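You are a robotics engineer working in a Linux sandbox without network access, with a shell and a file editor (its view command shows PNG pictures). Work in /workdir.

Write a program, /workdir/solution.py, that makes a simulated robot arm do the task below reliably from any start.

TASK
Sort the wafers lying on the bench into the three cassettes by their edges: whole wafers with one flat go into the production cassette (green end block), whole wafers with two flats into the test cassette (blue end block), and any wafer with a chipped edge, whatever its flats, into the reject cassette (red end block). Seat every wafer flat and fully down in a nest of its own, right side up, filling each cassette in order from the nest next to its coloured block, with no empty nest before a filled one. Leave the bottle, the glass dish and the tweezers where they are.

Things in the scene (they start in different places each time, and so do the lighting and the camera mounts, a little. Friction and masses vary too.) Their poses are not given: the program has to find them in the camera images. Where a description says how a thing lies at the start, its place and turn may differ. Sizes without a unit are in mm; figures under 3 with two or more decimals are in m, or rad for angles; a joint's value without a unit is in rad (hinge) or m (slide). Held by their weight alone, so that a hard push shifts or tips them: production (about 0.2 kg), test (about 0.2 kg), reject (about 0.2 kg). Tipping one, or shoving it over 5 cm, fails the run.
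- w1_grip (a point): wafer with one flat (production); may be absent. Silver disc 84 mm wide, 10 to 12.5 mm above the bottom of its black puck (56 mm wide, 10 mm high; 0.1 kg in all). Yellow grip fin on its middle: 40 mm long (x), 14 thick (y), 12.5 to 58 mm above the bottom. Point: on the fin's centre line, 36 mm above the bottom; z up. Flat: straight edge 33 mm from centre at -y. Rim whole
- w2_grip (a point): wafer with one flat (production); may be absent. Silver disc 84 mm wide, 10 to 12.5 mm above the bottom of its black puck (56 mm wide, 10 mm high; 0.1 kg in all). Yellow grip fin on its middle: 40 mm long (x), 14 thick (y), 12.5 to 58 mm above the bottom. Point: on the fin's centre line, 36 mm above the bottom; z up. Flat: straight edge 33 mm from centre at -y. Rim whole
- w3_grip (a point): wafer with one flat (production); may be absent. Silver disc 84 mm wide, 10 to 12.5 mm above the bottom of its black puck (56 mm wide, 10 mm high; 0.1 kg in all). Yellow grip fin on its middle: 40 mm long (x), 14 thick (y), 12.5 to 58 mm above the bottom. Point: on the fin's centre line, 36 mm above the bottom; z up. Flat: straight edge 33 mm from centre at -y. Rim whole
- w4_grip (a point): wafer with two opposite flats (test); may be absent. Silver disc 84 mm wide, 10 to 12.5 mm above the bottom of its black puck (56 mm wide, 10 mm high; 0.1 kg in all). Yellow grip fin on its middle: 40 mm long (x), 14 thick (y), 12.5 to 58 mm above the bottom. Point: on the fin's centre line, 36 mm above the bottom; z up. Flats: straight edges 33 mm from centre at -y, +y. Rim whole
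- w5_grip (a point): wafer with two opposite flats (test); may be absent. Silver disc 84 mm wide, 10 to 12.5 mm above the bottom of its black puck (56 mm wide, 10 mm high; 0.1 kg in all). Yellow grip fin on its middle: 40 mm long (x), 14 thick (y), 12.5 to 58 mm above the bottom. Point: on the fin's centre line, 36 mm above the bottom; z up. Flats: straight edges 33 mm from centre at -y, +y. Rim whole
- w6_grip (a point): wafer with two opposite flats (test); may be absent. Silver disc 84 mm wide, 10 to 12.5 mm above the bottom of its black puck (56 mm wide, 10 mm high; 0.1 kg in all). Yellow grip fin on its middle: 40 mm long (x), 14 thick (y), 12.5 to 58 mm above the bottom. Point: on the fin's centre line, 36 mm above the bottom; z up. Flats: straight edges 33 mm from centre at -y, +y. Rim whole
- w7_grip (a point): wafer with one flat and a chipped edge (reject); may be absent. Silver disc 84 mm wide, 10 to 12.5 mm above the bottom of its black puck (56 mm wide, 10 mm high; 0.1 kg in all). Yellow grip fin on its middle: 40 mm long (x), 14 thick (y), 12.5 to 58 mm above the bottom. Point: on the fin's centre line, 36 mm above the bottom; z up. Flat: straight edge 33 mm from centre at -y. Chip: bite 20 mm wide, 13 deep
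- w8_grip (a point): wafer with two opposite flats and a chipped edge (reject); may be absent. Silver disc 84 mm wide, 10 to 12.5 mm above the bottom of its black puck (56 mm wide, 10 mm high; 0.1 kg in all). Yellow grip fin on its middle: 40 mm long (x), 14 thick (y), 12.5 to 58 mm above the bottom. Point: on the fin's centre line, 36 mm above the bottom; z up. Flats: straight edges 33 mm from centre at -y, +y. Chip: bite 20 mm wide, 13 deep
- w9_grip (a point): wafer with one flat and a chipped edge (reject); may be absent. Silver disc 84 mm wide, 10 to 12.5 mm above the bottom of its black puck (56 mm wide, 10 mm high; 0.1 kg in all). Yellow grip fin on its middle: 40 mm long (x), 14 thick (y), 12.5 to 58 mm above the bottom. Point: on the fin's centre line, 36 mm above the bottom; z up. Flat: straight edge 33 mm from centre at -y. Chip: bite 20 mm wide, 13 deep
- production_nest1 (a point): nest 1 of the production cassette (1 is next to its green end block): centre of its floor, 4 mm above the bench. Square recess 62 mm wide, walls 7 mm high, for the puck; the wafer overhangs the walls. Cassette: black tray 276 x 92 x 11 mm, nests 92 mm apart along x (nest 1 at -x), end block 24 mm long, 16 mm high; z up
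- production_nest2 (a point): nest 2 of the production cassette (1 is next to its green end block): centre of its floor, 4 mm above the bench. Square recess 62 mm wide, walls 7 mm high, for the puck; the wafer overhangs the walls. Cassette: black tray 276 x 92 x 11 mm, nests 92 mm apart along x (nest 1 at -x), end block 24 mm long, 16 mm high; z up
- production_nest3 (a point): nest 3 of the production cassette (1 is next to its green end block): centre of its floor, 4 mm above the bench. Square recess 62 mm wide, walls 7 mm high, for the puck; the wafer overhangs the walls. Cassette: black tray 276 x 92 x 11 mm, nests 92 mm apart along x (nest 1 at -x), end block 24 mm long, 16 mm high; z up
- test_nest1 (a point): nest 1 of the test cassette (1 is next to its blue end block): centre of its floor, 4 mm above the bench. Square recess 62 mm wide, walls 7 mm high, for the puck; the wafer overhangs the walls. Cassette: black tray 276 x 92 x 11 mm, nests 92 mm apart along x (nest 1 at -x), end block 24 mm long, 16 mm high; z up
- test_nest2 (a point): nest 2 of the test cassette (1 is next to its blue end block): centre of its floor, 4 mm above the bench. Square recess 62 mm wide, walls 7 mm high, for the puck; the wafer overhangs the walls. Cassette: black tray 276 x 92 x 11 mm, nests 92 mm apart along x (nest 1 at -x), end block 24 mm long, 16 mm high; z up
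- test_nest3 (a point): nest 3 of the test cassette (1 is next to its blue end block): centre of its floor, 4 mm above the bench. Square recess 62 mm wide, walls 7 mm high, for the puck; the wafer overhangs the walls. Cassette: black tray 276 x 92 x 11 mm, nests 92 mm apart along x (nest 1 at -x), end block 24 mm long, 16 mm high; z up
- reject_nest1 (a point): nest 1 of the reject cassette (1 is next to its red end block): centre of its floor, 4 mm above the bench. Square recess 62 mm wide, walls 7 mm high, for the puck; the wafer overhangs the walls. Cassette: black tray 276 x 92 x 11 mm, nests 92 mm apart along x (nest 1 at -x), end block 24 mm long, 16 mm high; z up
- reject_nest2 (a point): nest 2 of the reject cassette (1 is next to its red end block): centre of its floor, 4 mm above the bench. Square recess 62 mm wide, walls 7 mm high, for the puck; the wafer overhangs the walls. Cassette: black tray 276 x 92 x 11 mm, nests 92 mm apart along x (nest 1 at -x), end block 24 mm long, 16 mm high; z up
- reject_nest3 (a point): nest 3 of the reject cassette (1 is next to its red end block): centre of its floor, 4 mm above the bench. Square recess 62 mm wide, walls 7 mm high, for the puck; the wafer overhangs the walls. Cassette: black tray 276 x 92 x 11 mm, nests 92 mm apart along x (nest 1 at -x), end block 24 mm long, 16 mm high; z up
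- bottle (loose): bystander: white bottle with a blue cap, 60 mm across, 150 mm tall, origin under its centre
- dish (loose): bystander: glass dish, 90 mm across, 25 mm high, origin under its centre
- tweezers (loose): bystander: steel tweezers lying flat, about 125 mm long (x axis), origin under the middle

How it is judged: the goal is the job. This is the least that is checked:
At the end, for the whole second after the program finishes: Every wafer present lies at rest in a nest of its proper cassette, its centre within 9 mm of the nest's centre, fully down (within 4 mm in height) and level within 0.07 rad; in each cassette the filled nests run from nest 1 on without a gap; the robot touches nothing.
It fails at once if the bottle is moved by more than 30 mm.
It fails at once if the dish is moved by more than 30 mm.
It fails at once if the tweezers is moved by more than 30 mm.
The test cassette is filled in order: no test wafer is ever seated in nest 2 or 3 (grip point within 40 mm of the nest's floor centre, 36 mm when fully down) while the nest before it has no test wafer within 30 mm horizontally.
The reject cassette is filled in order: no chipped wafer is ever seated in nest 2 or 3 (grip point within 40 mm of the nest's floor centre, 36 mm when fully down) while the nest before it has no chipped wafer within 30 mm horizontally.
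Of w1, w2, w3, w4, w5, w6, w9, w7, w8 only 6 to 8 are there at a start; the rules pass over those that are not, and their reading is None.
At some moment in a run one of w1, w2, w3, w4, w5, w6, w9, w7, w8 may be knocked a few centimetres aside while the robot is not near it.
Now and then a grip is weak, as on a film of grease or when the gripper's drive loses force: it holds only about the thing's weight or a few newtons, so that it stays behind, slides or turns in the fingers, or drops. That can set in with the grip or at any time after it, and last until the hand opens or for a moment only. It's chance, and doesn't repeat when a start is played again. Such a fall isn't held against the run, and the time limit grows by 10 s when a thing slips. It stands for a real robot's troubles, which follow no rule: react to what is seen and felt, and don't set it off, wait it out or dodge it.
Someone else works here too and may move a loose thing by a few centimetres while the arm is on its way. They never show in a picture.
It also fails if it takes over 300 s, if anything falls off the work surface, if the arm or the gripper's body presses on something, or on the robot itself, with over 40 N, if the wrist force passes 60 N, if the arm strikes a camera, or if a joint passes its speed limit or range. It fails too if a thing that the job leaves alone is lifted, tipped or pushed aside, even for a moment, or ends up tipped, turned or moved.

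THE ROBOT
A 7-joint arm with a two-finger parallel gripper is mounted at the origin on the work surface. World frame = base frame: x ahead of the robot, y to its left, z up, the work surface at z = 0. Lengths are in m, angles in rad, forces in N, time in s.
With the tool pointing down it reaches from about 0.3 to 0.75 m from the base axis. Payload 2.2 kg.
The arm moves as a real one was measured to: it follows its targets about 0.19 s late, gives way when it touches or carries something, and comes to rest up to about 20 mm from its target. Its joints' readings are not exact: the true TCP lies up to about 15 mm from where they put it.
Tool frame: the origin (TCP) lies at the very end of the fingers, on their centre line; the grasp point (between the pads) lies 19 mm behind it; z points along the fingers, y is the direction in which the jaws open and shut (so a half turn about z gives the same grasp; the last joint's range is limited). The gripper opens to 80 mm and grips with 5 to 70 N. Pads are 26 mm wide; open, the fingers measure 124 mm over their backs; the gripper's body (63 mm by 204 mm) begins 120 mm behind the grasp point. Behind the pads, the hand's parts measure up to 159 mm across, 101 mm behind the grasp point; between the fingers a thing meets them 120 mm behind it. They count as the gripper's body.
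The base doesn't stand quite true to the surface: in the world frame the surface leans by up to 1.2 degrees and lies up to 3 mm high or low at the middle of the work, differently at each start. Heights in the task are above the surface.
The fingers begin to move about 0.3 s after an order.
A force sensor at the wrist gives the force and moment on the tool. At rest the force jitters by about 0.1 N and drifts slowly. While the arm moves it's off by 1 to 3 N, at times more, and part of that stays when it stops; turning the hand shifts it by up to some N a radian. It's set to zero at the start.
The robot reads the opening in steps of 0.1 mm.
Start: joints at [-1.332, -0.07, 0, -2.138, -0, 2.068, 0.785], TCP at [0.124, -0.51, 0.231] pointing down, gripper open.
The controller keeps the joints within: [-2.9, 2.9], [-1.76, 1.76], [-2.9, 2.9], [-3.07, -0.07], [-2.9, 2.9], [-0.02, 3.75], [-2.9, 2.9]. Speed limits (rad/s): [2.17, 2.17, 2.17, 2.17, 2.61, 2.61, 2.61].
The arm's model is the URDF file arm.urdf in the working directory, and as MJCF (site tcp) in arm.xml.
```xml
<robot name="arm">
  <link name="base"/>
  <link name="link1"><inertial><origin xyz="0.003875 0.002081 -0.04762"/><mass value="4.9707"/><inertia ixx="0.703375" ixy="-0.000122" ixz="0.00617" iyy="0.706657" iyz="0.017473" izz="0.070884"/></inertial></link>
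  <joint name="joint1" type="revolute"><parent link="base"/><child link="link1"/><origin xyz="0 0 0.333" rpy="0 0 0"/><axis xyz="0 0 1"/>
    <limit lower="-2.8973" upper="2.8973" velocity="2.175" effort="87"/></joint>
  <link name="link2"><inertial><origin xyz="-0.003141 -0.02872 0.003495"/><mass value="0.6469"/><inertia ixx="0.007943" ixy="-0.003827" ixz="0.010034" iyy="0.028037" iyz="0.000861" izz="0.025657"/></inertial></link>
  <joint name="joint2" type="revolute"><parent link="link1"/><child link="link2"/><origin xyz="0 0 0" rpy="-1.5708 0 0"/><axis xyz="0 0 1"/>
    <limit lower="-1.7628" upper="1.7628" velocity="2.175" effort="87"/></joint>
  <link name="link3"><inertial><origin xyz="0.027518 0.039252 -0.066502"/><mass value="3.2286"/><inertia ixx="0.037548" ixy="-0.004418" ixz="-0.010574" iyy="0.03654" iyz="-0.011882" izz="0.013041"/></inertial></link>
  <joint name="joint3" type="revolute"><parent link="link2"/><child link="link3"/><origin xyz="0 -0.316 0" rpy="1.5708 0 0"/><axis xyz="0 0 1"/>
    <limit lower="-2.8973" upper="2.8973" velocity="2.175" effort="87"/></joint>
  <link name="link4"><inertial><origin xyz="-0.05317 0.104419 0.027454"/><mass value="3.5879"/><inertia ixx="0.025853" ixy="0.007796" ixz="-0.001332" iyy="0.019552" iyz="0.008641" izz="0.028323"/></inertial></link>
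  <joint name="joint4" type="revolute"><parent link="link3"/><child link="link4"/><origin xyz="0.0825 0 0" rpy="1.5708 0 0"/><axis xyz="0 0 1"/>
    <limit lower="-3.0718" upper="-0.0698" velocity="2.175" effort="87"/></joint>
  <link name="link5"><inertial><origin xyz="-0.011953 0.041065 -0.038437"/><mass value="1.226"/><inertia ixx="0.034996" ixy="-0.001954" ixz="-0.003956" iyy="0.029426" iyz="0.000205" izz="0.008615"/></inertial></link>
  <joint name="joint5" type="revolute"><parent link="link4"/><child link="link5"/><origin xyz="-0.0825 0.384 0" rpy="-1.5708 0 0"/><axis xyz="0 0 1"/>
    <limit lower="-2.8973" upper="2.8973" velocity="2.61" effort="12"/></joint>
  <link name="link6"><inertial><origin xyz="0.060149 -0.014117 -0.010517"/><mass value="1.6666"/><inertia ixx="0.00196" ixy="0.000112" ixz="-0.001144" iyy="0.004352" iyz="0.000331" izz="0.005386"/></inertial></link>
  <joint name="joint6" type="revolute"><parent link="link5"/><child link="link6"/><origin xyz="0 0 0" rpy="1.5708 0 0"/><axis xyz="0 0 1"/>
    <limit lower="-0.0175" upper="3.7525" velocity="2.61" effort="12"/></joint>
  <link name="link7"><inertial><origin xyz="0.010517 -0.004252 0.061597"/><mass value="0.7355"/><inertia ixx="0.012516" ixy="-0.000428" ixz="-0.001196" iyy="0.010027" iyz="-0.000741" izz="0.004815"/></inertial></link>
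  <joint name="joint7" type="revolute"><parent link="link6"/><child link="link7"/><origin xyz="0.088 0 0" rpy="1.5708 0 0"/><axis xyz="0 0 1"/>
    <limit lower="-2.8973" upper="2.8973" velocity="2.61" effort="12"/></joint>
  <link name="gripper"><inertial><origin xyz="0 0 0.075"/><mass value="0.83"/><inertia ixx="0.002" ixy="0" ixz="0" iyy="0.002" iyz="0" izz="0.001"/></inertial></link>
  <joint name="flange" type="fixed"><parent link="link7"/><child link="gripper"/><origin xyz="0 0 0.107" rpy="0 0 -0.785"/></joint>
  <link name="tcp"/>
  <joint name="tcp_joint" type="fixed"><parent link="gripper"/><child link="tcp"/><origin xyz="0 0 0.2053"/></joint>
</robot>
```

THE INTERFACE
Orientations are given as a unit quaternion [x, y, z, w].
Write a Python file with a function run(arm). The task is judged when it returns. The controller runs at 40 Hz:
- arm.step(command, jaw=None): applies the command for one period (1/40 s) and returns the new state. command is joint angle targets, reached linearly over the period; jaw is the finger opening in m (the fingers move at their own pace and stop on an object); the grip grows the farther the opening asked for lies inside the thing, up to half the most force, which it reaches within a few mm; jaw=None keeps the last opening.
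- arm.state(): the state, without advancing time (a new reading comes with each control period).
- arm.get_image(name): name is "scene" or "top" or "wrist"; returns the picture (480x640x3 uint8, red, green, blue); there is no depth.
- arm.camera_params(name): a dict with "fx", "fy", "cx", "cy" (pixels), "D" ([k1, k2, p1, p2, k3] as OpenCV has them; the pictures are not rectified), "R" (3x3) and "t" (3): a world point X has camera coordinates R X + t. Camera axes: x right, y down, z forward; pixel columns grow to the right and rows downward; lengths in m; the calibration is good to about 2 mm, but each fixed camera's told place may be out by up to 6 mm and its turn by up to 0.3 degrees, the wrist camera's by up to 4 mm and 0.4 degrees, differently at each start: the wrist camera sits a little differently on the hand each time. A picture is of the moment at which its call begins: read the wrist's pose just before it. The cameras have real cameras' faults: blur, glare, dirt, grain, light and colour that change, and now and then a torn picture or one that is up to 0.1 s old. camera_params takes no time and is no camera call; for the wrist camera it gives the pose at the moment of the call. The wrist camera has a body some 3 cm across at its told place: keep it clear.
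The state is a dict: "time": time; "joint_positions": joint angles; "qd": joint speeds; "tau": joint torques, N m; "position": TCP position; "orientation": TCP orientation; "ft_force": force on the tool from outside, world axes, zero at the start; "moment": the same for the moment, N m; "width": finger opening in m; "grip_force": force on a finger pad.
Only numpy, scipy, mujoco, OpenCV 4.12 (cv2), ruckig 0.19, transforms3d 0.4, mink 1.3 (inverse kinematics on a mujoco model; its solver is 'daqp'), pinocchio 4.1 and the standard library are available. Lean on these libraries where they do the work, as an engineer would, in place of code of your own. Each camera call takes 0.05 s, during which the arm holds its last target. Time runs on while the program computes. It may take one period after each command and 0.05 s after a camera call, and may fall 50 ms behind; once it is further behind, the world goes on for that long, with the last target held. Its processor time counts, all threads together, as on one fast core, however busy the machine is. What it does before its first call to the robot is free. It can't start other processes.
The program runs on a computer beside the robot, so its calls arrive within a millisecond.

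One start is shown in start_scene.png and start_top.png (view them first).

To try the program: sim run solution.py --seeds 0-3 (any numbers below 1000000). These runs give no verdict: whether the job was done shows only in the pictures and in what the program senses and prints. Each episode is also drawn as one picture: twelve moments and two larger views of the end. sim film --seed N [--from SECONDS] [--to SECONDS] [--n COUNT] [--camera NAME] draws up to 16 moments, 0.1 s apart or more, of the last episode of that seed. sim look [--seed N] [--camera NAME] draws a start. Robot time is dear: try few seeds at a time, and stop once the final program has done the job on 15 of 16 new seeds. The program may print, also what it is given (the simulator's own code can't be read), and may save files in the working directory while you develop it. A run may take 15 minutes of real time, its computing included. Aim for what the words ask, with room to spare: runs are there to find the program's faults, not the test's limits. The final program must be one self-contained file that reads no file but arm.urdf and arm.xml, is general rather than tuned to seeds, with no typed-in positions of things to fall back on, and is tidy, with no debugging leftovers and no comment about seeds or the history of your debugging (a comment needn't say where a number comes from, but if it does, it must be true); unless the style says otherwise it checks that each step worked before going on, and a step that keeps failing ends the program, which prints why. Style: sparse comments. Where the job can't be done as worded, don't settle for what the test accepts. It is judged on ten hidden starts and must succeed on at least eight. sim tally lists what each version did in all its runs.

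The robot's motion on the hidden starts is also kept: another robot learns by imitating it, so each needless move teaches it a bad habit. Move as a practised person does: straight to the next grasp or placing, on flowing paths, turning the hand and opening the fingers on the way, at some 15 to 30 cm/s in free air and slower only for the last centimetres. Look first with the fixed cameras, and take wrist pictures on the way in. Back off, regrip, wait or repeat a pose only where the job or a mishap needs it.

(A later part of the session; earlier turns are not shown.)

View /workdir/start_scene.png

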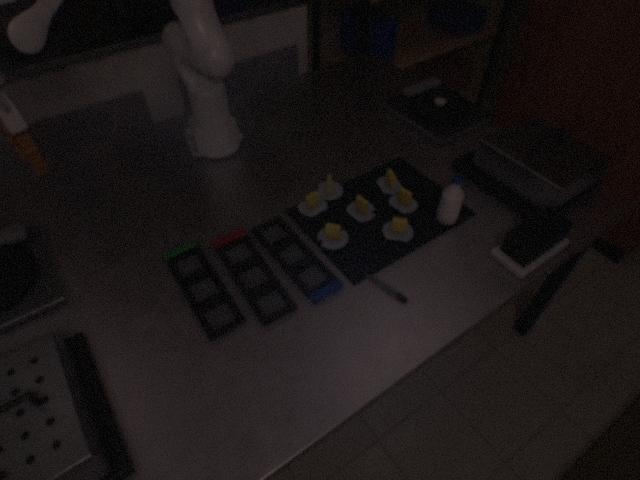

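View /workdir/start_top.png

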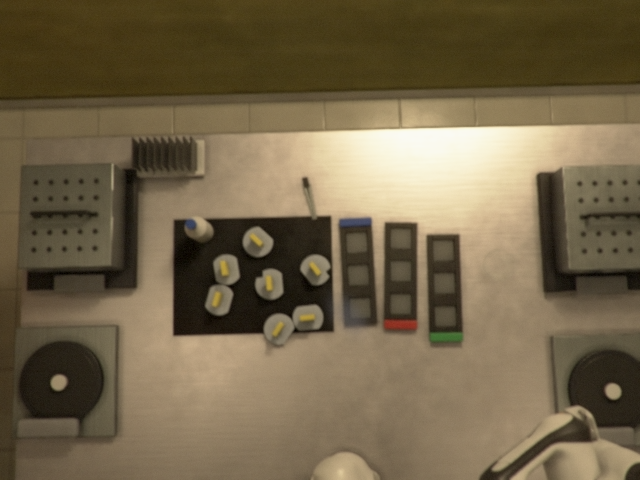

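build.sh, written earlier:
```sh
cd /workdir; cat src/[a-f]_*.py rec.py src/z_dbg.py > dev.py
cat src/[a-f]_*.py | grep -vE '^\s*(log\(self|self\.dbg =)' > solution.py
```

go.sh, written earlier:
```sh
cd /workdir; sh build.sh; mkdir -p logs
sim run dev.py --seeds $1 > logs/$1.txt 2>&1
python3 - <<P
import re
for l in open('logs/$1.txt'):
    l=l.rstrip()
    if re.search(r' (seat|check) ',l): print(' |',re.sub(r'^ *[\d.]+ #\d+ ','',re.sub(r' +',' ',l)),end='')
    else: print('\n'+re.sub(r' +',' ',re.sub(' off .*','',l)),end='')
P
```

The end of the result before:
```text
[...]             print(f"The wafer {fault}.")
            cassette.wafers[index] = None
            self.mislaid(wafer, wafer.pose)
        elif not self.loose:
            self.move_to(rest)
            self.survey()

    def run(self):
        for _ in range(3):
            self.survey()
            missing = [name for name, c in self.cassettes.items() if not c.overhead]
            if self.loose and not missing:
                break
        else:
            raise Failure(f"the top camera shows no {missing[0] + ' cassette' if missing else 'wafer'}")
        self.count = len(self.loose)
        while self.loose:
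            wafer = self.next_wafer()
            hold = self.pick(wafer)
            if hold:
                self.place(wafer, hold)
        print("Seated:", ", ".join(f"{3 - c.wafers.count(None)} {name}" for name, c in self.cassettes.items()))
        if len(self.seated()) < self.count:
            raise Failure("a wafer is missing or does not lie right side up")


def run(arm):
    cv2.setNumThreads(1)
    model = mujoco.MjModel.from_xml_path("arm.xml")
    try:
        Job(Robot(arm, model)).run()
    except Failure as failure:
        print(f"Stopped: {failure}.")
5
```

```bash
cd /workdir && sh build.sh; cat build.sh go.sh; wc -l src/*.py solution.py; cat src/a_head.py src/b_const.py src/c_util.py src/d_motion.py
```

```bash
cd /workdir && cat src/e_vision.py
```

```bash
cd /workdir && cat src/f_job.py
```

```text
cd /workdir; cat src/[a-f]_*.py rec.py src/z_dbg.py > dev.py
cat src/[a-f]_*.py | grep -vE '^\s*(log\(self|self\.dbg =)' > solution.py
cd /workdir; sh build.sh; mkdir -p logs
sim run dev.py --seeds $1 > logs/$1.txt 2>&1
python3 - <<P
import re
for l in open('logs/$1.txt'):
    l=l.rstrip()
    if re.search(r' (seat|check) ',l): print(' |',re.sub(r'^ *[\d.]+ #\d+ ','',re.sub(r' +',' ',l)),end='')
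    else: print('\n'+re.sub(r' +',' ',re.sub(' off .*','',l)),end='')
P
    20 src/a_head.py
    21 src/b_const.py
    21 src/c_util.py
   167 src/d_motion.py
   583 src/e_vision.py
   389 src/f_job.py
    14 src/z_dbg.py
  1190 solution.py
  2405 total
"""Sorts wafers into the production, test and reject cassettes by their edges.

The top camera gives the layout. On the way in, edge models fitted to wrist pictures
classify each wafer and locate wafer and nest relative to the hand.
"""
from collections import deque, namedtuple
from itertools import product

import cv2
import mink
import mujoco
import numpy as np
import ruckig
from scipy.ndimage import maximum_filter1d, uniform_filter1d
from scipy.spatial.transform import Rotation

DT = 1 / 40
UP = np.array([0.0, 0.0, 1.0])
DOWN = np.diag([1.0, -1.0, -1.0])

RADIUS, FLAT, DISC_TOP = 0.042, 0.033, 0.0125
FIN_X, FIN_Y, FIN_TOP = 0.020, 0.007, 0.058
CHIP_DEPTH, CHIP_HALF_ANGLE = 0.013, 0.82
TRAY_X, TRAY_Y, TRAY_TOP = 0.138, 0.046, 0.011
PITCH, RECESS, FLOOR = 0.092, 0.031, 0.004
BLOCK_LENGTH, BLOCK_TOP = 0.024, 0.016
BOTTLE_TOP = 0.150

PAD_GAP, BEVEL, BLOCK_BEVEL = 0.0023, 0.0004, 0.001
FINGER = [(0.012, 0, 0), (0.013, 0.014, -0.035), (0.016, 0.03, -0.07), (0.022, 0.032, -0.125), (0.022, 0, -0.125)]
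BELOW_FIN = 128  # mask value that hides all but the top of a fin

TWIST = 0.025  # the hand's true turn about its axis less its reading, measured from wrist pictures
OPENING = 0.06
GRIP_HEIGHT = 0.025
PRESS = 0.006
CRUISE = 0.115
REACH = (0.25, 0.775)
PICTURE_EVERY = 0.17
MAX_TRIES = 5


class Failure(Exception):
    pass


def rot_z(angle):
    c, s = np.cos(angle), np.sin(angle)
    return np.array([[c, -s, 0], [s, c, 0], [0, 0, 1.0]])


def yaw_of(R):
    return np.arctan2(R[1, 0], R[0, 0])


def wrap(angle, period=2 * np.pi):
    return (angle + period / 2) % period - period / 2


def apart(a, b):
    return np.hypot(a[0] - b[0], a[1] - b[1])


class Profile:
    """Jerk-limited motion towards a goal that may change at any time."""

    def __init__(self, start, speed, acceleration, jerk):
        n = len(start)
        self.otg, self.inp, self.out = ruckig.Ruckig(n, DT), ruckig.InputParameter(n), ruckig.OutputParameter(n)
        self.inp.current_position = self.inp.target_position = list(start)
        self.inp.max_velocity, self.inp.max_acceleration, self.inp.max_jerk = speed, acceleration, jerk

    @property
    def position(self):
        return np.array(self.inp.current_position)

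    def advance(self):
        try:
            self.inp.synchronization = ruckig.Synchronization.Phase
            self.otg.update(self.inp, self.out)
        except ruckig.RuckigError:
            self.inp.synchronization = ruckig.Synchronization.No
            self.otg.update(self.inp, self.out)
        self.out.pass_to_input(self.inp)
        return self.position


class Robot:
    """Follows a smooth tool path, making up for the arm's lag, softness and joint friction."""

    # Fitted to the arm's logged joint torques.
    JOINT_K, TOOL_K = np.array([40, 30, 50, 25, 35, 25, 10.0]), np.array([400.0] * 3 + [15.0] * 3)
    JOINT_D, TOOL_D = np.array([4, 6, 5, 5, 3, 2, 1.0]), np.array([37.0] * 3 + [2.0] * 3)
    FRICTION = np.array([0.8, 1.15, 0.9, 0.9, 0.7, 0.7, 0.5])
    DELAY = 4
    SAG = 2.3
    STEERED = [0, 1, 3, 5, 6]

    def __init__(self, arm, model):
        self.arm, self.model = arm, model
        self.state = arm.state()
        q = np.array(self.state["joint_positions"])
        self.config = mink.Configuration(model, q)
        self.reach = mink.FrameTask("tcp", "site", 1.0, 1.0)
        self.elbow = mink.PostureTask(model, cost=[0, 0, 0.1, 0, 0, 0, 0])
        self.elbow.set_target(q)
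        self.limits = [mink.ConfigurationLimit(model, min_distance_from_limits=0.08),
                       mink.VelocityLimit(model, {f"joint{i}": 1.4 if i < 7 else 2.0 for i in range(1, 8)})]
        lean = np.cross(self.rotation[:, 2], UP)[:2]
        self.glide = Profile([*self.position[:2], yaw_of(self.rotation), *lean], [0.18, 0.25, 1.3, 0.5, 0.5],
                             [0.6, 0.6, 3.0, 1.5, 1.5], [3.0, 3.0, 15.0, 8.0, 8.0])
        self.lift = Profile(self.position[2:], [0.2], [0.7], [4.0])
        self.set_height(self.position[2])
        self.path = deque([q] * (self.DELAY + 3), maxlen=self.DELAY + 3)
        self.clock = self.time
        self.bias = np.zeros(7)
        self.load = 0.0
        self.touching = False
        self.jaw = None
        self.forces = deque([np.zeros(3)], maxlen=24)
        self.last_picture = -1.0
        self.velocity = np.zeros(3)
        self.spin = 0.0

    @property
    def time(self):
        return self.state["time"]

    @property
    def position(self):
        return np.array(self.state["position"])

    @property
    def rotation(self):
        return Rotation.from_quat(self.state["orientation"]).as_matrix() @ rot_z(TWIST)

    @property
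    def yaw(self):
        return self.glide.position[2]

    def head_for(self, xy, yaw, lean=(0.0, 0.0)):
        radius = np.hypot(xy[0], xy[1])
        self.glide.inp.target_position = [*xy[:2] * np.clip(radius, *REACH) / radius, yaw, *lean]

    def set_height(self, z, speed=0.2):
        self.height, self.lift_speed = z, speed

    def advance_lift(self):
        # Easing off to a lower speed is done in velocity mode; lowering the limit would make Ruckig brake hard.
        inp = self.lift.inp
        sinking = -inp.current_velocity[0]
        easing = sinking > self.lift_speed + 1e-4 and self.lift.position[0] - self.height > 0.23 * sinking
        inp.control_interface = ruckig.ControlInterface.Velocity if easing else ruckig.ControlInterface.Position
        inp.target_position, inp.target_velocity = [self.height], [-self.lift_speed * easing]
        inp.max_velocity = [max(self.lift_speed, abs(sinking))]
        return self.lift.advance()[0]

    def extend_path(self):
        x, y, yaw, *lean = self.glide.advance()
        R = Rotation.from_rotvec([*lean, 0]).as_matrix() @ rot_z(yaw) @ DOWN @ rot_z(-TWIST)
        tcp = np.array([x, y, self.advance_lift()])
        self.reach.set_target(mink.SE3.from_rotation_and_translation(mink.SO3.from_matrix(R), tcp))
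        speeds = mink.solve_ik(self.config, [self.reach, self.elbow], DT, "daqp", 1e-4, limits=self.limits)
        self.config.integrate_inplace(speeds, DT)
        self.path.append(self.config.q)

    def step(self, before_picture=False):
        """One control period. A picture freezes the target for two more, so it leads by one."""
        self.state = self.arm.state()
        for _ in range(int(np.clip(round((self.time - self.clock) / DT), 1, 4))):
            self.extend_path()
        self.clock = self.time
        q, ahead, behind = self.path[-2], self.path[-1], self.path[-3]
        speed, acceleration = (ahead - behind) / (2 * DT), (ahead - 2 * q + behind) / DT ** 2

        data = self.config.data
        flange, tool, inertia = np.zeros((6, 7)), np.zeros((6, 7)), np.zeros(7)
        mujoco.mj_forward(self.model, data)
        mujoco.mj_jacBody(self.model, data, flange[:3], flange[3:], self.model.body("gripper").id)
        mujoco.mj_jacSite(self.model, data, tool[:3], tool[3:], 0)
        mujoco.mj_mulM(self.model, data, inertia, acceleration)
        stiffness = np.diag(self.JOINT_K) + flange.T * self.TOOL_K @ flange
        damping = np.diag(self.JOINT_D) + flange.T * self.TOOL_D @ flange

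        # Joints 3 and 5 mostly stand still in their friction; the others make up for them.
        weighted = tool * np.array([1, 1, 1, 0.1, 0.1, 0.1])[:, None]
        miss = weighted @ (self.path[-2 - self.DELAY] - self.state["joint_positions"])
        error = np.zeros(7)
        if not self.touching:
            error[self.STEERED] = np.linalg.lstsq(weighted[:, self.STEERED], miss, rcond=None)[0]
        pull = np.clip(stiffness @ error, -self.FRICTION, self.FRICTION) * (error != 0)
        self.bias = np.clip(self.bias + 3.0 * DT * pull, -2.5 * self.FRICTION, 2.5 * self.FRICTION)
        torque = (inertia + damping @ speed + (self.SAG + self.load) * flange[2] + self.bias + 0.2 * pull
                  + 0.9 * self.FRICTION * np.tanh((speed + 8.0 * error) / 0.006))
        command = q + np.linalg.solve(stiffness, torque) + before_picture * DT * speed
        self.state = self.arm.step(np.clip(command, *(self.model.jnt_range.T + [[0.03], [-0.03]])), self.jaw)
        self.forces.append(np.array(self.state["ft_force"]))
        twist = tool @ self.state["qd"]
        self.velocity, self.spin = twist[:3], twist[5]

    def push(self):
        """The upward force that has built up over the last few periods."""
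        upward = np.array(self.forces)[:, 2]
        return upward[-3:].min() - np.median(upward[:10])

    def wrist_view(self):
        self.step(before_picture=True)
        params = self.arm.camera_params("wrist")
        view = View(self.arm.get_image("wrist"), params)
        view.attach(self.position, self.rotation, self.velocity, self.spin, self.state["width"])
        self.last_picture = self.time
        return view

    def top_view(self):
        """The median of three top pictures, with the arm masked out."""
        images = []
        for _ in range(3):
            self.step(before_picture=True)
            images.append(self.arm.get_image("top"))
        a, b, c = images
        view = View(np.maximum(np.minimum(a, b), np.minimum(np.maximum(a, b), c)), self.arm.camera_params("top"))
        ring = np.c_[np.cos(ANGLES[::6]), np.sin(ANGLES[::6]), np.zeros(12)]
        joints = [self.config.data.body(name).xpos for name in ("link1", "link4", "link5", "link7")]
        for near, far in zip([np.zeros(3)] + joints, joints):
            view.cover(view.hidden, np.r_[near + 0.12 * ring, far + 0.11 * ring], 3)
        hand = np.r_[list(product((-0.04, 0.1), (-0.11, 0.11), (-0.12, -0.2))), 0.05 * ring]
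        view.cover(view.hidden, self.position + hand @ self.rotation.T, 5)
        return view
```

```text
class View:
    """A picture with its camera; for the wrist camera also the hand's pose and motion."""

    def __init__(self, image, params):
        self.image = image
        self.K = np.array([[params["fx"], 0, params["cx"]], [0, params["fy"], params["cy"]], [0, 0, 1.0]])
        self.D = np.asarray(params["D"], float)
        self.R = np.asarray(params["R"], float)
        self.eye = -self.R.T @ np.asarray(params["t"], float)
        self.rgb = cv2.GaussianBlur(image.astype(np.float32), (0, 0), 0.8)
        opponent = np.array([[1 / 3, 1 / 3, 1 / 3], [1, -1, 0], [0.5, 0.5, -1]])
        self.colour = cv2.transform(self.rgb, opponent)
        self.hidden = np.full(image.shape[:2], 255, np.uint8)
        self.hidden[6:-6, 6:-6] = 0
        self.tcp, self.hand, self.velocity, self.spin = self.eye, self.R.T, np.zeros(3), 0.0

    def attach(self, tcp, hand, velocity, spin, width):
        self.tcp, self.hand, self.velocity, self.spin = tcp, hand, velocity, spin
        twist = hand @ rot_z(TWIST) @ hand.T
        self.R, self.eye = self.R @ twist.T, tcp + twist @ (self.eye - tcp)
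        finger = np.array([(side * x, width / 2 + y, z) for side in (-1, 1) for x, y, z in FINGER])
        for side in (-1, 1):
            self.cover(self.hidden, tcp + finger * [1, side, 1] @ hand.T, 8)

    def cover(self, mask, points, margin):
        if np.min((points - self.eye) @ self.R[2]) > 0.03:
            hull = cv2.convexHull(np.clip(self.project(points), -2000, 2000).astype(np.int32))
            cv2.fillConvexPoly(mask, hull, 255)
            cv2.polylines(mask, [hull], True, 255, 2 * margin)

    def project(self, points):
        local = (points.reshape(-1, 3) - self.eye) @ self.R.T
        # The lens model folds back far outside the picture, so such points are kept at its fringe.
        flat = np.clip(local[:, :2] / np.maximum(local[:, 2:], 1e-3), [-1.3, -1.0], [1.3, 1.0])
        pixels = cv2.projectPoints(np.c_[flat, np.ones(len(flat))], np.zeros(3), np.zeros(3), self.K, self.D)[0]
        return pixels.reshape(points.shape[:-1] + (2,))

    def smear(self, point):
        """Covariance of a thing's apparent pose that comes from the picture's unknown age."""
        drift = 0.005 * np.r_[self.velocity + self.spin * np.cross(UP, point - self.tcp), self.spin * UP]
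        return np.outer(drift, drift) + np.diag([0, 0, 0.035 * self.velocity[2], 0, 0, 0]) ** 2

    def shows(self, point):
        return not sample(self.hidden, self.project(np.array([point])))[0]

    def on_plane(self, pixels, z):
        pixels = np.asarray(pixels, float)
        flat = cv2.undistortPoints(pixels.reshape(-1, 1, 2), self.K, self.D)[:, 0]
        rays = np.c_[flat, np.ones(len(flat))] @ self.R
        return (self.eye + rays * (z - self.eye[2]) / rays[:, 2:]).reshape(pixels.shape[:-1] + (3,))


# Edge points with tangents and outward directions. Polarity: +1 lighter inside, -1 darker, 0 either.
Edges = namedtuple("Edges", "points along out polarity")
Blob = namedtuple("Blob", "xy yaw length width contrast light")


def sample(image, pixels):
    grid = pixels.astype(np.float32).reshape(-1, pixels.shape[-2], 2)
    values = cv2.remap(image, grid, None, cv2.INTER_LINEAR, borderMode=cv2.BORDER_REPLICATE)
    return values.reshape(pixels.shape[:-1] + image.shape[2:])


def join(*parts):
    return Edges(*map(np.concatenate, zip(*parts)))


def only(edges, keep):
    return Edges(*(field[keep] for field in edges))


def line(centre, out, half, count, polarity=0):
    along = np.array([-out[1], out[0], 0.0])
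    points = np.asarray(centre) + np.linspace(-half, half, count)[:, None] * along
    return Edges(points, np.tile(along, (count, 1)), np.tile(np.asarray(out, float), (count, 1)), np.full(count, polarity))


def turned(edges, angles):
    turns = np.array([rot_z(a).T for a in angles])
    return Edges(*((field @ turns).reshape(-1, 3) for field in edges[:3]), np.tile(edges.polarity, len(turns)))


def sides(half_x, half_y):
    """Outward direction, distance and half length of a rectangle's sides."""
    return [(np.array([x, y, 0.0]), half_x if x else half_y, half_y if x else half_x)
            for x, y in ((1, 0), (-1, 0), (0, 1), (0, -1))]


class Pose:
    """A rigid pose, with the covariance of a shift and of a turn about its origin."""

    def __init__(self, p, R, cov=None):
        self.p, self.R, self.cov = np.asarray(p, float), R, cov

    def __call__(self, points):
        return self.p + np.asarray(points) @ self.R.T

    def moved(self, delta):
        return Pose(self.p + delta[:3], Rotation.from_rotvec(delta[3:6]).as_matrix() @ self.R, self.cov)

    def doubted(self, xy, z, tilt, yaw):
        return Pose(self.p, self.R, np.diag(np.square([xy, xy, z, tilt, tilt, yaw])))

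    def carried(self, p, R):
        both = np.kron(np.eye(2), R)
        return Pose(p + R @ self.p, R @ self.R, both @ self.cov @ both.T)


class Scan:
    """Edge strength in a picture along the normals of a model's edges."""

    def __init__(self, view, hidden, pose, edges, reach):
        points = pose(edges.points)
        pixels, along, out = view.project(points + 1e-3 * np.array([0 * points, edges.along, edges.out]) @ pose.R.T)
        along = (along - pixels) / (np.linalg.norm(along - pixels, axis=1, keepdims=True) + 1e-9)
        normal = along[:, ::-1] * [1, -1]
        normal *= np.sign(np.sum(normal * (out - pixels), axis=1, keepdims=True))
        on_top = edges.points[:, 2] > FIN_TOP - 0.002
        self.seen = sample(hidden, pixels) <= on_top * BELOW_FIN

        self.reach = reach
        across = pixels[:, None] + np.arange(-reach - 6, reach + 7)[:, None] * normal[:, None]
        colour = sum(sample(view.colour, across + shift * along[:, None]) for shift in (-1.5, 0, 1.5)) / 3
        slope = (colour[:, :-2] - colour[:, 2:]) / 2
        polarity = edges.polarity[:, None]
        slope = np.where(polarity == 0, np.sqrt(np.einsum("ijk,ijk->ij", slope, slope)),
                         np.maximum(0, polarity * slope[..., 0]))
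        light, inside = colour[:, 6:-6, 0] + 40, colour[:, 3:-9, 0] + 40
        self.slope = slope[:, 5:-5] * light ** 0.35  # light bleeds into dark; this puts the edge back
        # A dark thing ends at the first step up; a later one is the edge of its shadow.
        self.slope *= np.where(polarity < 0, np.minimum.accumulate(inside, axis=1) / inside, 1) ** 4
        crisp = np.maximum(0, slope[:, 5:-5] - (slope[:, :-10] + slope[:, 10:]) / 2) / light
        self.strength = crisp ** 2 / (crisp ** 2 + 0.015 ** 2)

        local = (points - view.eye) @ view.R.T
        pull = np.c_[normal, -np.sum(normal * local[:, :2], axis=1) / local[:, 2]] * view.K[0, 0] / local[:, 2:] @ view.R
        self.jacobian = np.c_[pull, np.cross(points - pose.p, pull)]

    def support(self):
        """Strength of the edge at each model point; nan where it is hidden."""
        return np.where(self.seen, self.strength.max(axis=1), np.nan)

    def offsets(self):
        """Pixels from each model point to the edge next to it, and that edge's strength."""
        steps, rows = np.arange(-self.reach, self.reach + 1), np.arange(len(self.slope))
        k = 1 + np.argmax((self.slope * self.strength * np.exp(-(steps / self.reach) ** 2))[:, 1:-1], axis=1)
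        before, peak, after = (self.slope[rows, k + i] for i in (-1, 0, 1))
        fraction = np.clip((after - before) / (2 * np.maximum(2 * peak - before - after, 1e-6)), -1, 1)
        return steps[k] + fraction, self.strength[rows, k] * self.seen


def seen_mean(values, axis=None, least=1):
    count = np.sum(~np.isnan(values), axis=axis)
    return np.where(count >= least, np.nansum(values, axis=axis) / np.maximum(count, 1), np.nan)


def search(view, hidden, pose, edges, span, heights=(0,), turns=(0,)):
    """The pose on a grid around the given one at which most of the model's edges are met."""
    scale = view.K[0, 0] / (view.eye[2] - pose.p[2])
    shifts = np.linspace(-span, span, 2 * int(span * scale / 2.5) + 3)
    grid = np.stack(np.meshgrid(shifts, shifts, heights, 0, 0, turns), axis=-1).reshape(-1, 6)
    scan = Scan(view, hidden, pose, edges, int((1.5 * span + 0.5 * max(heights)) * scale) + 6)
    if scan.seen.sum() < 12:
        return pose
    strength = scan.strength * np.sqrt(scan.slope / (scan.slope.max(axis=1, keepdims=True) + 1e-6))
    strength = uniform_filter1d(strength[scan.seen], 3, axis=1)
    index = np.clip(grid @ scan.jacobian[scan.seen].T + scan.reach + 0.5, 0, 2 * scan.reach).astype(int)
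    score = strength[np.arange(len(strength)), index].mean(axis=1)
    return pose.moved(grid[np.argmax(score - 0.02 * np.sum(grid[:, :3] ** 2, axis=1) / 0.014 ** 2)])


def refine(view, hidden, prior, start, edges, trust=1, moving=True):
    """Fits the model to the picture's edges. Gives the updated prior, the pose as it appears, and the share met."""
    spread = prior.cov + moving * view.smear(start.p)
    information, pose = np.linalg.inv(spread), start
    for reach in (6, 4, 3):
        scan = Scan(view, hidden, pose, edges, reach)
        offsets, strength = scan.offsets()
        gap = np.r_[pose.p - prior.p, Rotation.from_matrix(pose.R @ prior.R.T).as_rotvec()]
        delta = np.zeros(6)
        for tolerance in (reach / 2, reach / 3, reach / 4):
            weight = 0.4 * trust * strength / (1 + ((offsets - scan.jacobian @ delta) / tolerance) ** 2) ** 2
            normal = scan.jacobian.T * weight @ scan.jacobian + information
            delta = np.linalg.solve(normal, scan.jacobian.T @ (weight * offsets) - information @ gap)
        pose = pose.moved(delta)
    gain = prior.cov @ information
    updated = prior.moved(gain @ (gap + delta))
    updated.cov = prior.cov - gain @ (spread - np.linalg.inv(normal)) @ gain.T
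    scan = Scan(view, hidden, pose, edges._replace(polarity=np.maximum(edges.polarity, 0)), 3)
    offsets, strength = scan.offsets()
    return updated, pose, strength[np.abs(offsets) < 1.8].sum() / max(scan.seen.sum(), 25)


ANGLES = np.radians(np.arange(0, 360, 5))
RIM = turned(line([RADIUS, 0, DISC_TOP], [1, 0, 0], 0, 1), ANGLES)
FLATS = {side: line([0, side * FLAT, DISC_TOP], [0, side, 0], 0.021, 12) for side in (-1, 1)}
CUT = {side: side * RIM.points[:, 1] > FLAT - 0.001 for side in (-1, 1)}
FIN = join(*(line(out * far + FIN_TOP * UP, out, half - 0.003, 2 + int(half / 0.003)) for out, far, half in sides(FIN_X, FIN_Y)))
ANY_WAFER = join(only(RIM, ~(CUT[-1] | CUT[1])), FIN)
FIN_BOX = np.array(list(product((-FIN_X, FIN_X), (-FIN_Y, FIN_Y), (DISC_TOP, FIN_TOP))))
BITE = join(*(line([RADIUS - CHIP_DEPTH, 0, DISC_TOP] + 0.009 * rot_z(a)[:, 0], rot_z(a)[:, 1], 0.0055, 8)
              for a in (-CHIP_HALF_ANGLE, CHIP_HALF_ANGLE)))
FINE_RIM = turned(line([RADIUS, 0, DISC_TOP], [1, 0, 0], 0.0009, 2), ANGLES)
EVERY_FIN, EVERY_FLAT, EVERY_BITE = turned(FIN, ANGLES[:36]), turned(FLATS[1], ANGLES), turned(BITE, ANGLES)


def hide_wafers(view, poses, margin=5):
    hidden = view.hidden.copy()
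    for pose in poses:
        view.cover(hidden, pose(RIM.points[::4]), margin)
        view.cover(hidden, pose(FIN_BOX), margin)
    return hidden


def hide_fin(view, hidden, pose):
    fin = np.zeros_like(hidden)
    view.cover(fin, pose(FIN_BOX), 3)
    return np.maximum(hidden, np.minimum(fin, BELOW_FIN))


def tray_edges(pose, eye):
    """A cassette's outline and its light nest floors, as they are seen from the eye."""
    eye, parts = (eye - pose.p) @ pose.R, []
    for out, far, half in sides(TRAY_X - BEVEL, TRAY_Y - BEVEL):
        facing = (eye - out * far) @ out > 0
        if out[0] >= 0:
            parts.append(line(out * far + (0 if facing else TRAY_TOP) * UP, out, half - 0.003, int(half / 0.0025), -1))
    for out, far, half in sides(BLOCK_LENGTH / 2 - BLOCK_BEVEL, TRAY_Y - BLOCK_BEVEL):
        middle = out * far - [TRAY_X + BLOCK_LENGTH / 2, 0, 0]
        z = TRAY_TOP * (out[0] > 0) if (eye - middle) @ out > 0 else BLOCK_TOP
        parts.append(line(middle + z * UP, out, half - 0.003, int(half / 0.0025)))
    for nest, (out, far, half) in product((-PITCH, 0, PITCH), sides(RECESS, RECESS)):
        middle = np.array([nest, 0, 0]) + out * far
        overhung = (eye - middle) @ out / eye[2] * (TRAY_TOP - FLOOR) > PAD_GAP + BEVEL
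        edge = middle + BEVEL * out + TRAY_TOP * UP if overhung else middle - PAD_GAP * out + FLOOR * UP
        parts.append(line(edge, out, half - 0.006, 11, polarity=1))
    return join(*parts)


def blobs(view, rgb, contrast, width, floor, z, scale=1):
    """Patches narrower than width pixels that stand out, measured on the plane at height z."""
    peak = cv2.morphologyEx(contrast, cv2.MORPH_TOPHAT, np.ones((width, width), np.uint8))
    _, labels, stats, _ = cv2.connectedComponentsWithStats((peak > floor).astype(np.uint8))
    found = []
    for i in 1 + np.flatnonzero(stats[1:, 4] >= 20):
        x, y, w, h, _ = stats[i]
        patch = peak[y:y + h, x:x + w] * (labels[y:y + h, x:x + w] == i)
        v, u = np.nonzero(patch > 0.5 * patch.max())
        if len(u) >= 12:
            points = view.on_plane(scale * np.c_[u + x, v + y], z)[:, :2]
            xy = np.average(points, axis=0, weights=patch[v, u])
            if xy[0] > 0.15 and abs(xy[1]) < 0.6 and 0.22 < np.hypot(*xy) < 0.85 and view.shows([*xy, z]):
                spread, axes = np.linalg.eigh(np.cov(points.T))
                found.append(Blob(xy, np.arctan2(axes[1, 1], axes[0, 1]), *np.sqrt(12 * np.abs(spread[::-1])),
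                                  patch.max(), rgb[v + y, u + x].mean(axis=0)))
    return found


def balanced(view):
    """The top picture in units of the bench's colour, with burnt-out areas kept white."""
    x, y = np.meshgrid(np.linspace(0.25, 0.8, 20), np.linspace(-0.5, 0.5, 30))
    bench = sample(view.rgb, view.project(np.dstack([x, y, 0 * x]))).reshape(-1, 3)
    order = np.argsort(bench.sum(axis=1))
    gains = 1 / (1 + np.median(bench[order[210:450]], axis=0))
    return np.minimum(cv2.transform(view.rgb, np.diag(gains)), 255 * gains.min())


def find_fins(view, rgb):
    r, g, b = cv2.split(rgb)
    return [f for f in blobs(view, rgb, np.minimum(r, g) - b, 11, 0.12, 0.052)
            if 0.029 < f.length < 0.056 and 0.009 < f.width < 0.03 and np.hypot(*f.xy) < REACH[1] + 0.02
            and f.contrast > 0.21 and f.light[1] > 0.5 and f.light[2] < min(f.light[0] + 0.3 * f.contrast, 0.93 * b.max())]


def find_bottle(view, rgb, before):
    r, g, b = cv2.split(rgb)
    caps = [c for c in blobs(view, rgb, b - np.maximum(r, g), 13, 0.15, BOTTLE_TOP)
            if c.length < 0.042 and c.width > 0.016 and c.light[2] > 1.05 * c.light[0]
            and (before is None or c.contrast > 0.25 and apart(c.xy, before) < 0.09)]
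    return max(caps, key=lambda c: c.contrast * (c.light[2] / c.light[0] - 1)).xy if caps else before


def find_cassette(view, rgb, channel, hidden, before):
    """The pose of the cassette whose end block has this colour, or None."""
    planes = list(cv2.split(rgb))
    own = planes.pop(channel)
    blocks = [b for b in blobs(view, rgb, own - np.maximum(*planes), 17, 0.1, BLOCK_TOP)
< truncated lines 288-304 >
...a cassette's edges fit the picture for every horizontal shift within the span."""
    corner = np.array([-TRAY_X - BLOCK_LENGTH, -TRAY_Y, (FLOOR + TRAY_TOP) / 2])
    col, row = np.rint((edges.points - corner)[:, :2] / cell).astype(int).T
    template = np.zeros((row.max() + 1, col.max() + 1, 2), np.float32)
    template[row, col] = -edges.polarity[:, None] * edges.out[:, :2]

    n = round(span / cell)
    plane = view.R @ np.c_[cell * pose.R[:, :2], pose(corner - [span, span, 0]) - view.eye]
    size = (template.shape[1] + 2 * n, template.shape[0] + 2 * n)
    pixels = cv2.initUndistortRectifyMap(view.K, view.D * [1, 1, 1, 1, 0], np.linalg.inv(plane), np.eye(3), size, cv2.CV_32FC2)[0]
    light = np.log(sample(view.colour, pixels)[..., 0] + 40)
    slope = np.dstack([cv2.Sobel(light, -1, 1, 0), cv2.Sobel(light, -1, 0, 1)])
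    slope *= (sample(hidden, pixels) == 0)[..., None] / np.sqrt(np.sum(slope ** 2, axis=2, keepdims=True) + 0.4 ** 2)
    steps = np.arange(-n, n + 1) * cell
    shifts = np.dstack(np.meshgrid(steps, steps)).reshape(-1, 2) @ pose.R[:, :2].T
    return shifts, cv2.matchTemplate(slope, template, cv2.TM_CCORR).ravel()


def colour_steps(view, hidden, pose, edges):
    """The relative change of colour across each edge point; nan where it is hidden."""
    pixels = view.project(pose(edges.points + np.array([-0.0017, 0.0017])[:, None, None] * edges.out))
    inner, outer = sample(view.colour, pixels) * [1, 2.5, 2.5]
    steps = (inner - outer) / ((inner[:, :1] + outer[:, :1]) / 2 + 40)
    return np.where(sample(hidden, pixels).any(axis=0)[:, None], np.nan, steps)


def yellowness(rgb):
    r, g, b = np.moveaxis(rgb, -1, 0)
    return (np.minimum(r, g) - b) / (np.maximum(r, g) + 25)


def fins_near_hand(view, z):
    rgb = view.rgb[::2, ::2]
    yellow = yellowness(rgb)
    yellow[view.hidden[::2, ::2] > 0] = np.median(yellow)
    return [f.xy for f in blobs(view, rgb, yellow, 45, 0.14, z + 0.045, 2) if 0.02 < f.length < 0.1 and 0.007 < f.width < 0.06]


def has_fin(view, pose):
    """Whether the picture is yellower where this pose puts the fin's top than on the disc."""
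    top = line([0, 0, FIN_TOP], [0, 1, 0], 0.014, 7).points
    pixels = view.project(pose(np.r_[top, RIM.points[::4] * [0.66, 0.66, 1]]))
    yellow = np.where(sample(view.hidden, pixels), np.nan, yellowness(sample(view.rgb, pixels)))
    if np.isnan(yellow[:7]).all() or np.isnan(yellow[7:]).all():
        return False
    return np.nanmedian(yellow[:7]) - np.nanmedian(yellow[7:]) > 0.1


def lean_to_fin(view, hidden, pose):
    """Tilts a wafer's pose about its disc so that the fin's top lies where the picture has it."""
    top = search(view, hidden, search(view, hidden, pose, FIN, 0.015), FIN, 0.012)
    slant = (top.p - pose.p) / (FIN_TOP - DISC_TOP)
    return pose.moved(np.r_[-DISC_TOP * slant, np.cross(UP, slant)])


def aged(pose, before, view):
    """Widens a pose's doubt: the errors of the joint readings and of the camera mount move with the hand."""
    travel = np.linalg.norm(view.tcp - before.tcp)
    turn = Rotation.from_matrix(view.hand @ before.hand.T).magnitude()
    shift, tilt = 0.0002 + 0.011 * travel + 0.005 * turn, 0.001 + 0.02 * travel + 0.01 * turn
    return Pose(pose.p, pose.R, pose.cov + pose.doubted(shift, shift, tilt, tilt).cov)


class Wafer:
    def __init__(self, pose):
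        self.upset = False  # it may lie tilted or well away from where it is expected
        self.sighted = False
        self.tries = self.failed_looks = 0
        self.kind, self.certain = None, False
        self.reset(pose)

    def reset(self, pose):
        self.pose, self.expected, self.last_view = pose, pose.p, None
        self.forget_edge()

    def forget_edge(self):
        self.flat = {-1: 0.0, 1: 0.0}
        self.bite, self.looks = np.zeros(len(ANGLES)), np.zeros(len(ANGLES))

    def edges(self):
        keep = ~(CUT[-1] * (self.flat[-1] >= 0) | CUT[1] * (self.flat[1] >= 0))
        return join(only(RIM, keep), FIN, *(FLATS[side] for side in (-1, 1) if self.flat[side] > 0))

    @property
    def round_rim(self):
        return ~maximum_filter1d(CUT[-1] * (self.flat[-1] > 0) | CUT[1] * (self.flat[1] > 0), 3, mode="wrap")

    @property
    def chip_score(self):
        return np.max(self.bite / (self.looks + 0.4), where=self.round_rim & (self.looks > 0), initial=-1)

    @property
    def looks_like(self):
        if self.chip_score > 0:
            return "reject"
        return "test" if min(self.flat.values()) > 0 else "production"

    @property
    def classified(self):
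        if self.chip_score > 0.3:
            return True
        return min(map(abs, self.flat.values())) > 0.7 and self.chip_score < -0.22 and self.looks[self.round_rim].all()

    def match(self, view, hidden, guess, span):
        """Finds the disc near the guess, then the turn of its fin and flats."""
        pose = search(view, hidden, guess, RIM, span, heights=(-0.01, 0, 0.01))
        tilt = 0.15 if self.upset else 0.015
        _, pose, _ = refine(view, hidden, guess.doubted(0.03, 0.008, tilt, 1e-3), pose, RIM)
        fin = seen_mean(Scan(view, hidden, pose, EVERY_FIN, 2).support().reshape(36, -1), 1, 6)
        flat = seen_mean(Scan(view, hidden, pose, EVERY_FLAT, 2).support().reshape(2, 36, -1), 2, 4)
        turn = wrap(ANGLES[np.argmax(np.nan_to_num(fin) + np.nan_to_num(flat).max(axis=0))], np.pi)
        return Pose(pose.p, pose.R @ rot_z(turn)), turn

    def observe(self, view, others, radius):
        """Updates the pose and the edge evidence from a wrist picture."""
        hidden = view.hidden
        starts = [xy for xy in fins_near_hand(view, self.pose.p[2]) if apart(xy, self.pose.p) < radius
                  and all(apart(xy, o.p) > min(0.04, apart(xy, self.pose.p)) for o in others)]
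        starts = sorted(starts, key=lambda xy: apart(xy, self.pose.p))[:2]
        starts.insert(0 if self.last_view else len(starts), self.pose.p[:2])
        for xy in starts:
            start, turn = self.match(view, hidden, Pose([*xy, self.pose.p[2]], self.pose.R), 0.014)
            same = self.last_view and apart(start.p, self.pose.p) < 0.006 and abs(turn) < 0.2
            if same:
                prior = aged(self.pose, self.last_view, view)
            else:
                prior = Pose([*start.p[:2], self.pose.p[2]], self.pose.R @ rot_z(turn))
                prior = prior.doubted(0.03, 0.008, 0.15 if self.upset else 0.015, 0.2)
            edges = self.edges() if same else ANY_WAFER
            pose, apparent, met = refine(view, hide_fin(view, hidden, start), prior, start, edges)
            if self.upset and met < 0.85:
                leaning = lean_to_fin(view, hidden, start).doubted(0.03, 0.008, 0.15, 0.2)
                other = refine(view, hide_fin(view, hidden, leaning), leaning, leaning, edges)
                if other[2] > met + 0.05:
                    pose, apparent, met = other
            self.dbg = (apparent, met)
            if met > (0.65 if self.upset else 0.55) and has_fin(view, apparent):
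                if abs(turn) > 0.6:
                    self.forget_edge()
                self.pose, self.last_view, self.sighted = pose, view, True
                self.inspect(view, hide_fin(view, hidden, apparent), apparent)
                return apparent
        return None

    def inspect(self, view, hidden, pose):
        """Weighs a round rim against a flat on each side, and against a bite at each angle.

        The steps are averaged with their signs along short stretches, so the bench's grain cancels.
        """
        def versus(a, b):
            return (a - b) / (a + b + 0.04)

        weight = 1 / (1 + 4 * np.linalg.norm(view.velocity[:2]))
        steps = colour_steps(view, hidden, pose, FINE_RIM).reshape(len(ANGLES), -1, 3)
        rim = np.linalg.norm(seen_mean(np.hstack([np.roll(steps, k, axis=0) for k in range(-2, 3)]), 1, 4), axis=1)
        spots = np.linalg.norm(seen_mean(steps, 1), axis=1)
        steps = colour_steps(view, hidden, pose, EVERY_BITE).reshape(len(ANGLES), 2, -1, 3)
        flanks = np.linalg.norm(seen_mean(steps, 2, 3), axis=2)
        bite = np.sqrt(np.where(np.isnan(flanks), flanks[:, ::-1] / 2, flanks).prod(axis=1))
        evidence = versus(np.where(np.isnan(bite) & (rim > 0.1), 0, bite), rim)
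        for side in (-1, 1):
            steps = colour_steps(view, hidden, pose, FLATS[side]).reshape(3, -1, 3)
            flat = seen_mean(np.linalg.norm(seen_mean(steps, 1, 3), axis=1))
            round_ = np.exp(seen_mean(np.log(0.01 + spots[side * RIM.points[:, 1] > FLAT + 0.003]), least=5))
            self.flat[side] += weight * float(np.nan_to_num(versus(flat, round_)))
        self.bite += weight * np.nan_to_num(evidence)
        self.looks += weight * ~np.isnan(evidence)


class Hold:
    """A wafer's pose in the hand, in tool coordinates."""

    def __init__(self, wafer, tcp, hand):
        before = wafer.pose.carried(-hand.T @ tcp, hand.T)
        y = np.array([0, np.sign(before.R[1, 1]), 0])
        x = np.cross(y, before.R[:, 2])
        x /= np.linalg.norm(x)
        self.pose = Pose(before.p * [1, 0, 1], np.c_[x, y, np.cross(x, y)],
                         np.diag(np.square([0.0006, 0.004, 0.001, 0.015, 0.02, 0.02])))
        edges = wafer.edges()
        ends = [line([side * FIN_X, 0, FIN_TOP], [side, 0, 0], 0.003, 5) for side in (-1, 1)]
        self.edges = join(only(edges, edges.points[:, 2] < FIN_TOP), *ends)

    def observe(self, view):
        """Follows the wafer in the fingers; if it has slid or turned there, finds it afresh."""
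        hidden = np.minimum(view.hidden, BELOW_FIN)
        swing = 0.005 * np.array([self.pose.p[2] + 0.01, 0, 0, 0, 1, 0])
        self.pose.cov = self.pose.cov + np.outer(swing, swing) + self.pose.doubted(5e-5, 3e-4, 5e-4, 5e-4).cov
        prior = self.pose.carried(view.tcp, view.hand)
        pose, _, met = refine(view, hidden, prior, prior, self.edges, moving=False)
        if met < 0.8:
            pivot, free = np.array([0, 0, -0.01]), np.diag(np.square([0.01, 0.003, 0.01, 0.02, 0.15, 0.02]))
            starts = []
            for slide, pitch in product((0, 0.012, 0.024), (0, -0.2, 0.2)):
                turn = Rotation.from_rotvec([0, pitch, 0]).as_matrix()
                guess = Pose(pivot + turn @ (self.pose.p + slide * UP - pivot), turn @ self.pose.R, free)
                starts.append(search(view, hidden, guess.carried(view.tcp, view.hand), self.edges, 0.006))
            start = max(starts, key=lambda s: np.nansum(Scan(view, hidden, s, self.edges, 2).support()))
            other, _, other_met = refine(view, hidden, start, start, self.edges, moving=False)
            if other_met > met + 0.12:
                pose, met = other, other_met
        self.dbg = (pose, met)
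        if met > 0.5:
            self.pose = pose.carried(-view.hand.T @ view.tcp, view.hand.T)
        return met > 0.5


class Cassette:
    def __init__(self, channel):
        self.channel = channel
        self.overhead = self.pose = self.spread = self.last_view = None
        self.misses, self.shifted = 0, False
        self.wafers = [None] * 3

    @staticmethod
    def nest(index):
        return np.array([(index - 1) * PITCH, 0, FLOOR])

    def seated(self, pose):
        return [Pose(pose(self.nest(i)), wafer.pose.R) for i, wafer in enumerate(self.wafers) if wafer]

    def locate(self, view, rgb):
        """Updates the pose as the top camera has it, unless the arm is in the way."""
        ends = np.array([[-TRAY_X - BLOCK_LENGTH, 0, 0], [0, 0, 0], [TRAY_X, 0, 0]])
        if self.overhead and not all(map(view.shows, self.overhead(ends))):
            return
        hidden = hide_wafers(view, self.seated(self.overhead), margin=1)
        pose = find_cassette(view, rgb, self.channel, hidden, self.overhead)
        if pose and (not self.overhead or np.abs(pose(ends) - self.overhead(ends)).max() > 0.006):
            self.overhead, self.shifted = pose, True

    def expect(self, offset):
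        """Starts a new approach."""
        self.spread = (0.012, 0.007, 0.015, 0.012) if self.shifted else (0.008, 0.004, 0.008, 0.008)
        if self.shifted:
            self.pose = Pose(self.overhead.p + offset, self.overhead.R)
        self.last_view, self.shifted = None, False

    def doubt(self, index):
        """Standard deviation of a nest's place, in the worst horizontal direction."""
        lever = np.c_[np.eye(3), np.cross(np.eye(3), self.pose.R @ self.nest(index)).T][:2]
        return np.sqrt(np.linalg.eigvalsh(lever @ self.pose.cov @ lever.T)[-1])

    def find(self, view, others, prior, edges):
        """Fits the tray with little regard to the prior, for someone may have moved it."""
        bare = [min((apart(p, self.nest(i)) for i in range(3) if self.wafers[i]), default=1) > RADIUS for p in edges.points]
        shifts, match = tray_matches(view, hide_wafers(view, others), prior, only(edges, bare))
        match = match - (12 if self.last_view else 4) * np.tanh(np.linalg.norm(shifts, axis=1) / 0.01) ** 2
        fits = []
        while len(fits) < 2 and not any(fit[0] > 0.68 for fit in fits):
            shift = shifts[np.argmax(match)]
            match[np.linalg.norm(shifts - shift, axis=1) < 0.009] = -np.inf
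            free = Pose(prior.p + shift, prior.R, prior.cov + prior.doubted(0.005, 0.003, 0.008, 0.005).cov)
            hidden = hide_wafers(view, others + self.seated(free))
            doubt = np.sqrt(np.diag(free.cov + view.smear(free.p)))
            start = search(view, hidden, free, only(edges, np.s_[::2]), 0.006,
                           np.linspace(-2, 2, 9) * doubt[2], np.linspace(-1, 1, 3) * doubt[5])
            _, start, met = refine(view, hidden, free, start, edges)
            fits.append((met * (abs(start.p[2] - prior.p[2]) < 0.018), start, free, hidden))
        return fits[-1] if fits[-1][0] > fits[0][0] + 0.1 else fits[0]

    def observe(self, view, others):
        """Updates the pose from a wrist picture; gives the pose as it appears there, or None."""
        prior = aged(self.pose, self.last_view, view) if self.last_view else self.pose.doubted(*self.spread)
        edges = tray_edges(prior, view.eye)
        met, start, free, hidden = self.find(view, others, prior, edges)

        # A shadow beside the dark tray can pass for its outline, so in the end that counts for little.
        trust = np.where(edges.polarity < 0, 0.12, 1)
        pose, apparent, kept = refine(view, hidden, prior, start, edges, trust)
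        if met > kept + 0.12:
            pose, apparent, kept = refine(view, hidden, free, start, edges, trust)
        self.dbg = (apparent, kept)
        self.misses = self.misses + 1 if kept < 0.45 or max(met, kept) < 0.6 else 0
        if self.misses:
            self.last_view = self.last_view if self.misses < 4 else None
            return None
        self.pose, self.last_view = pose, view
        return apparent
```

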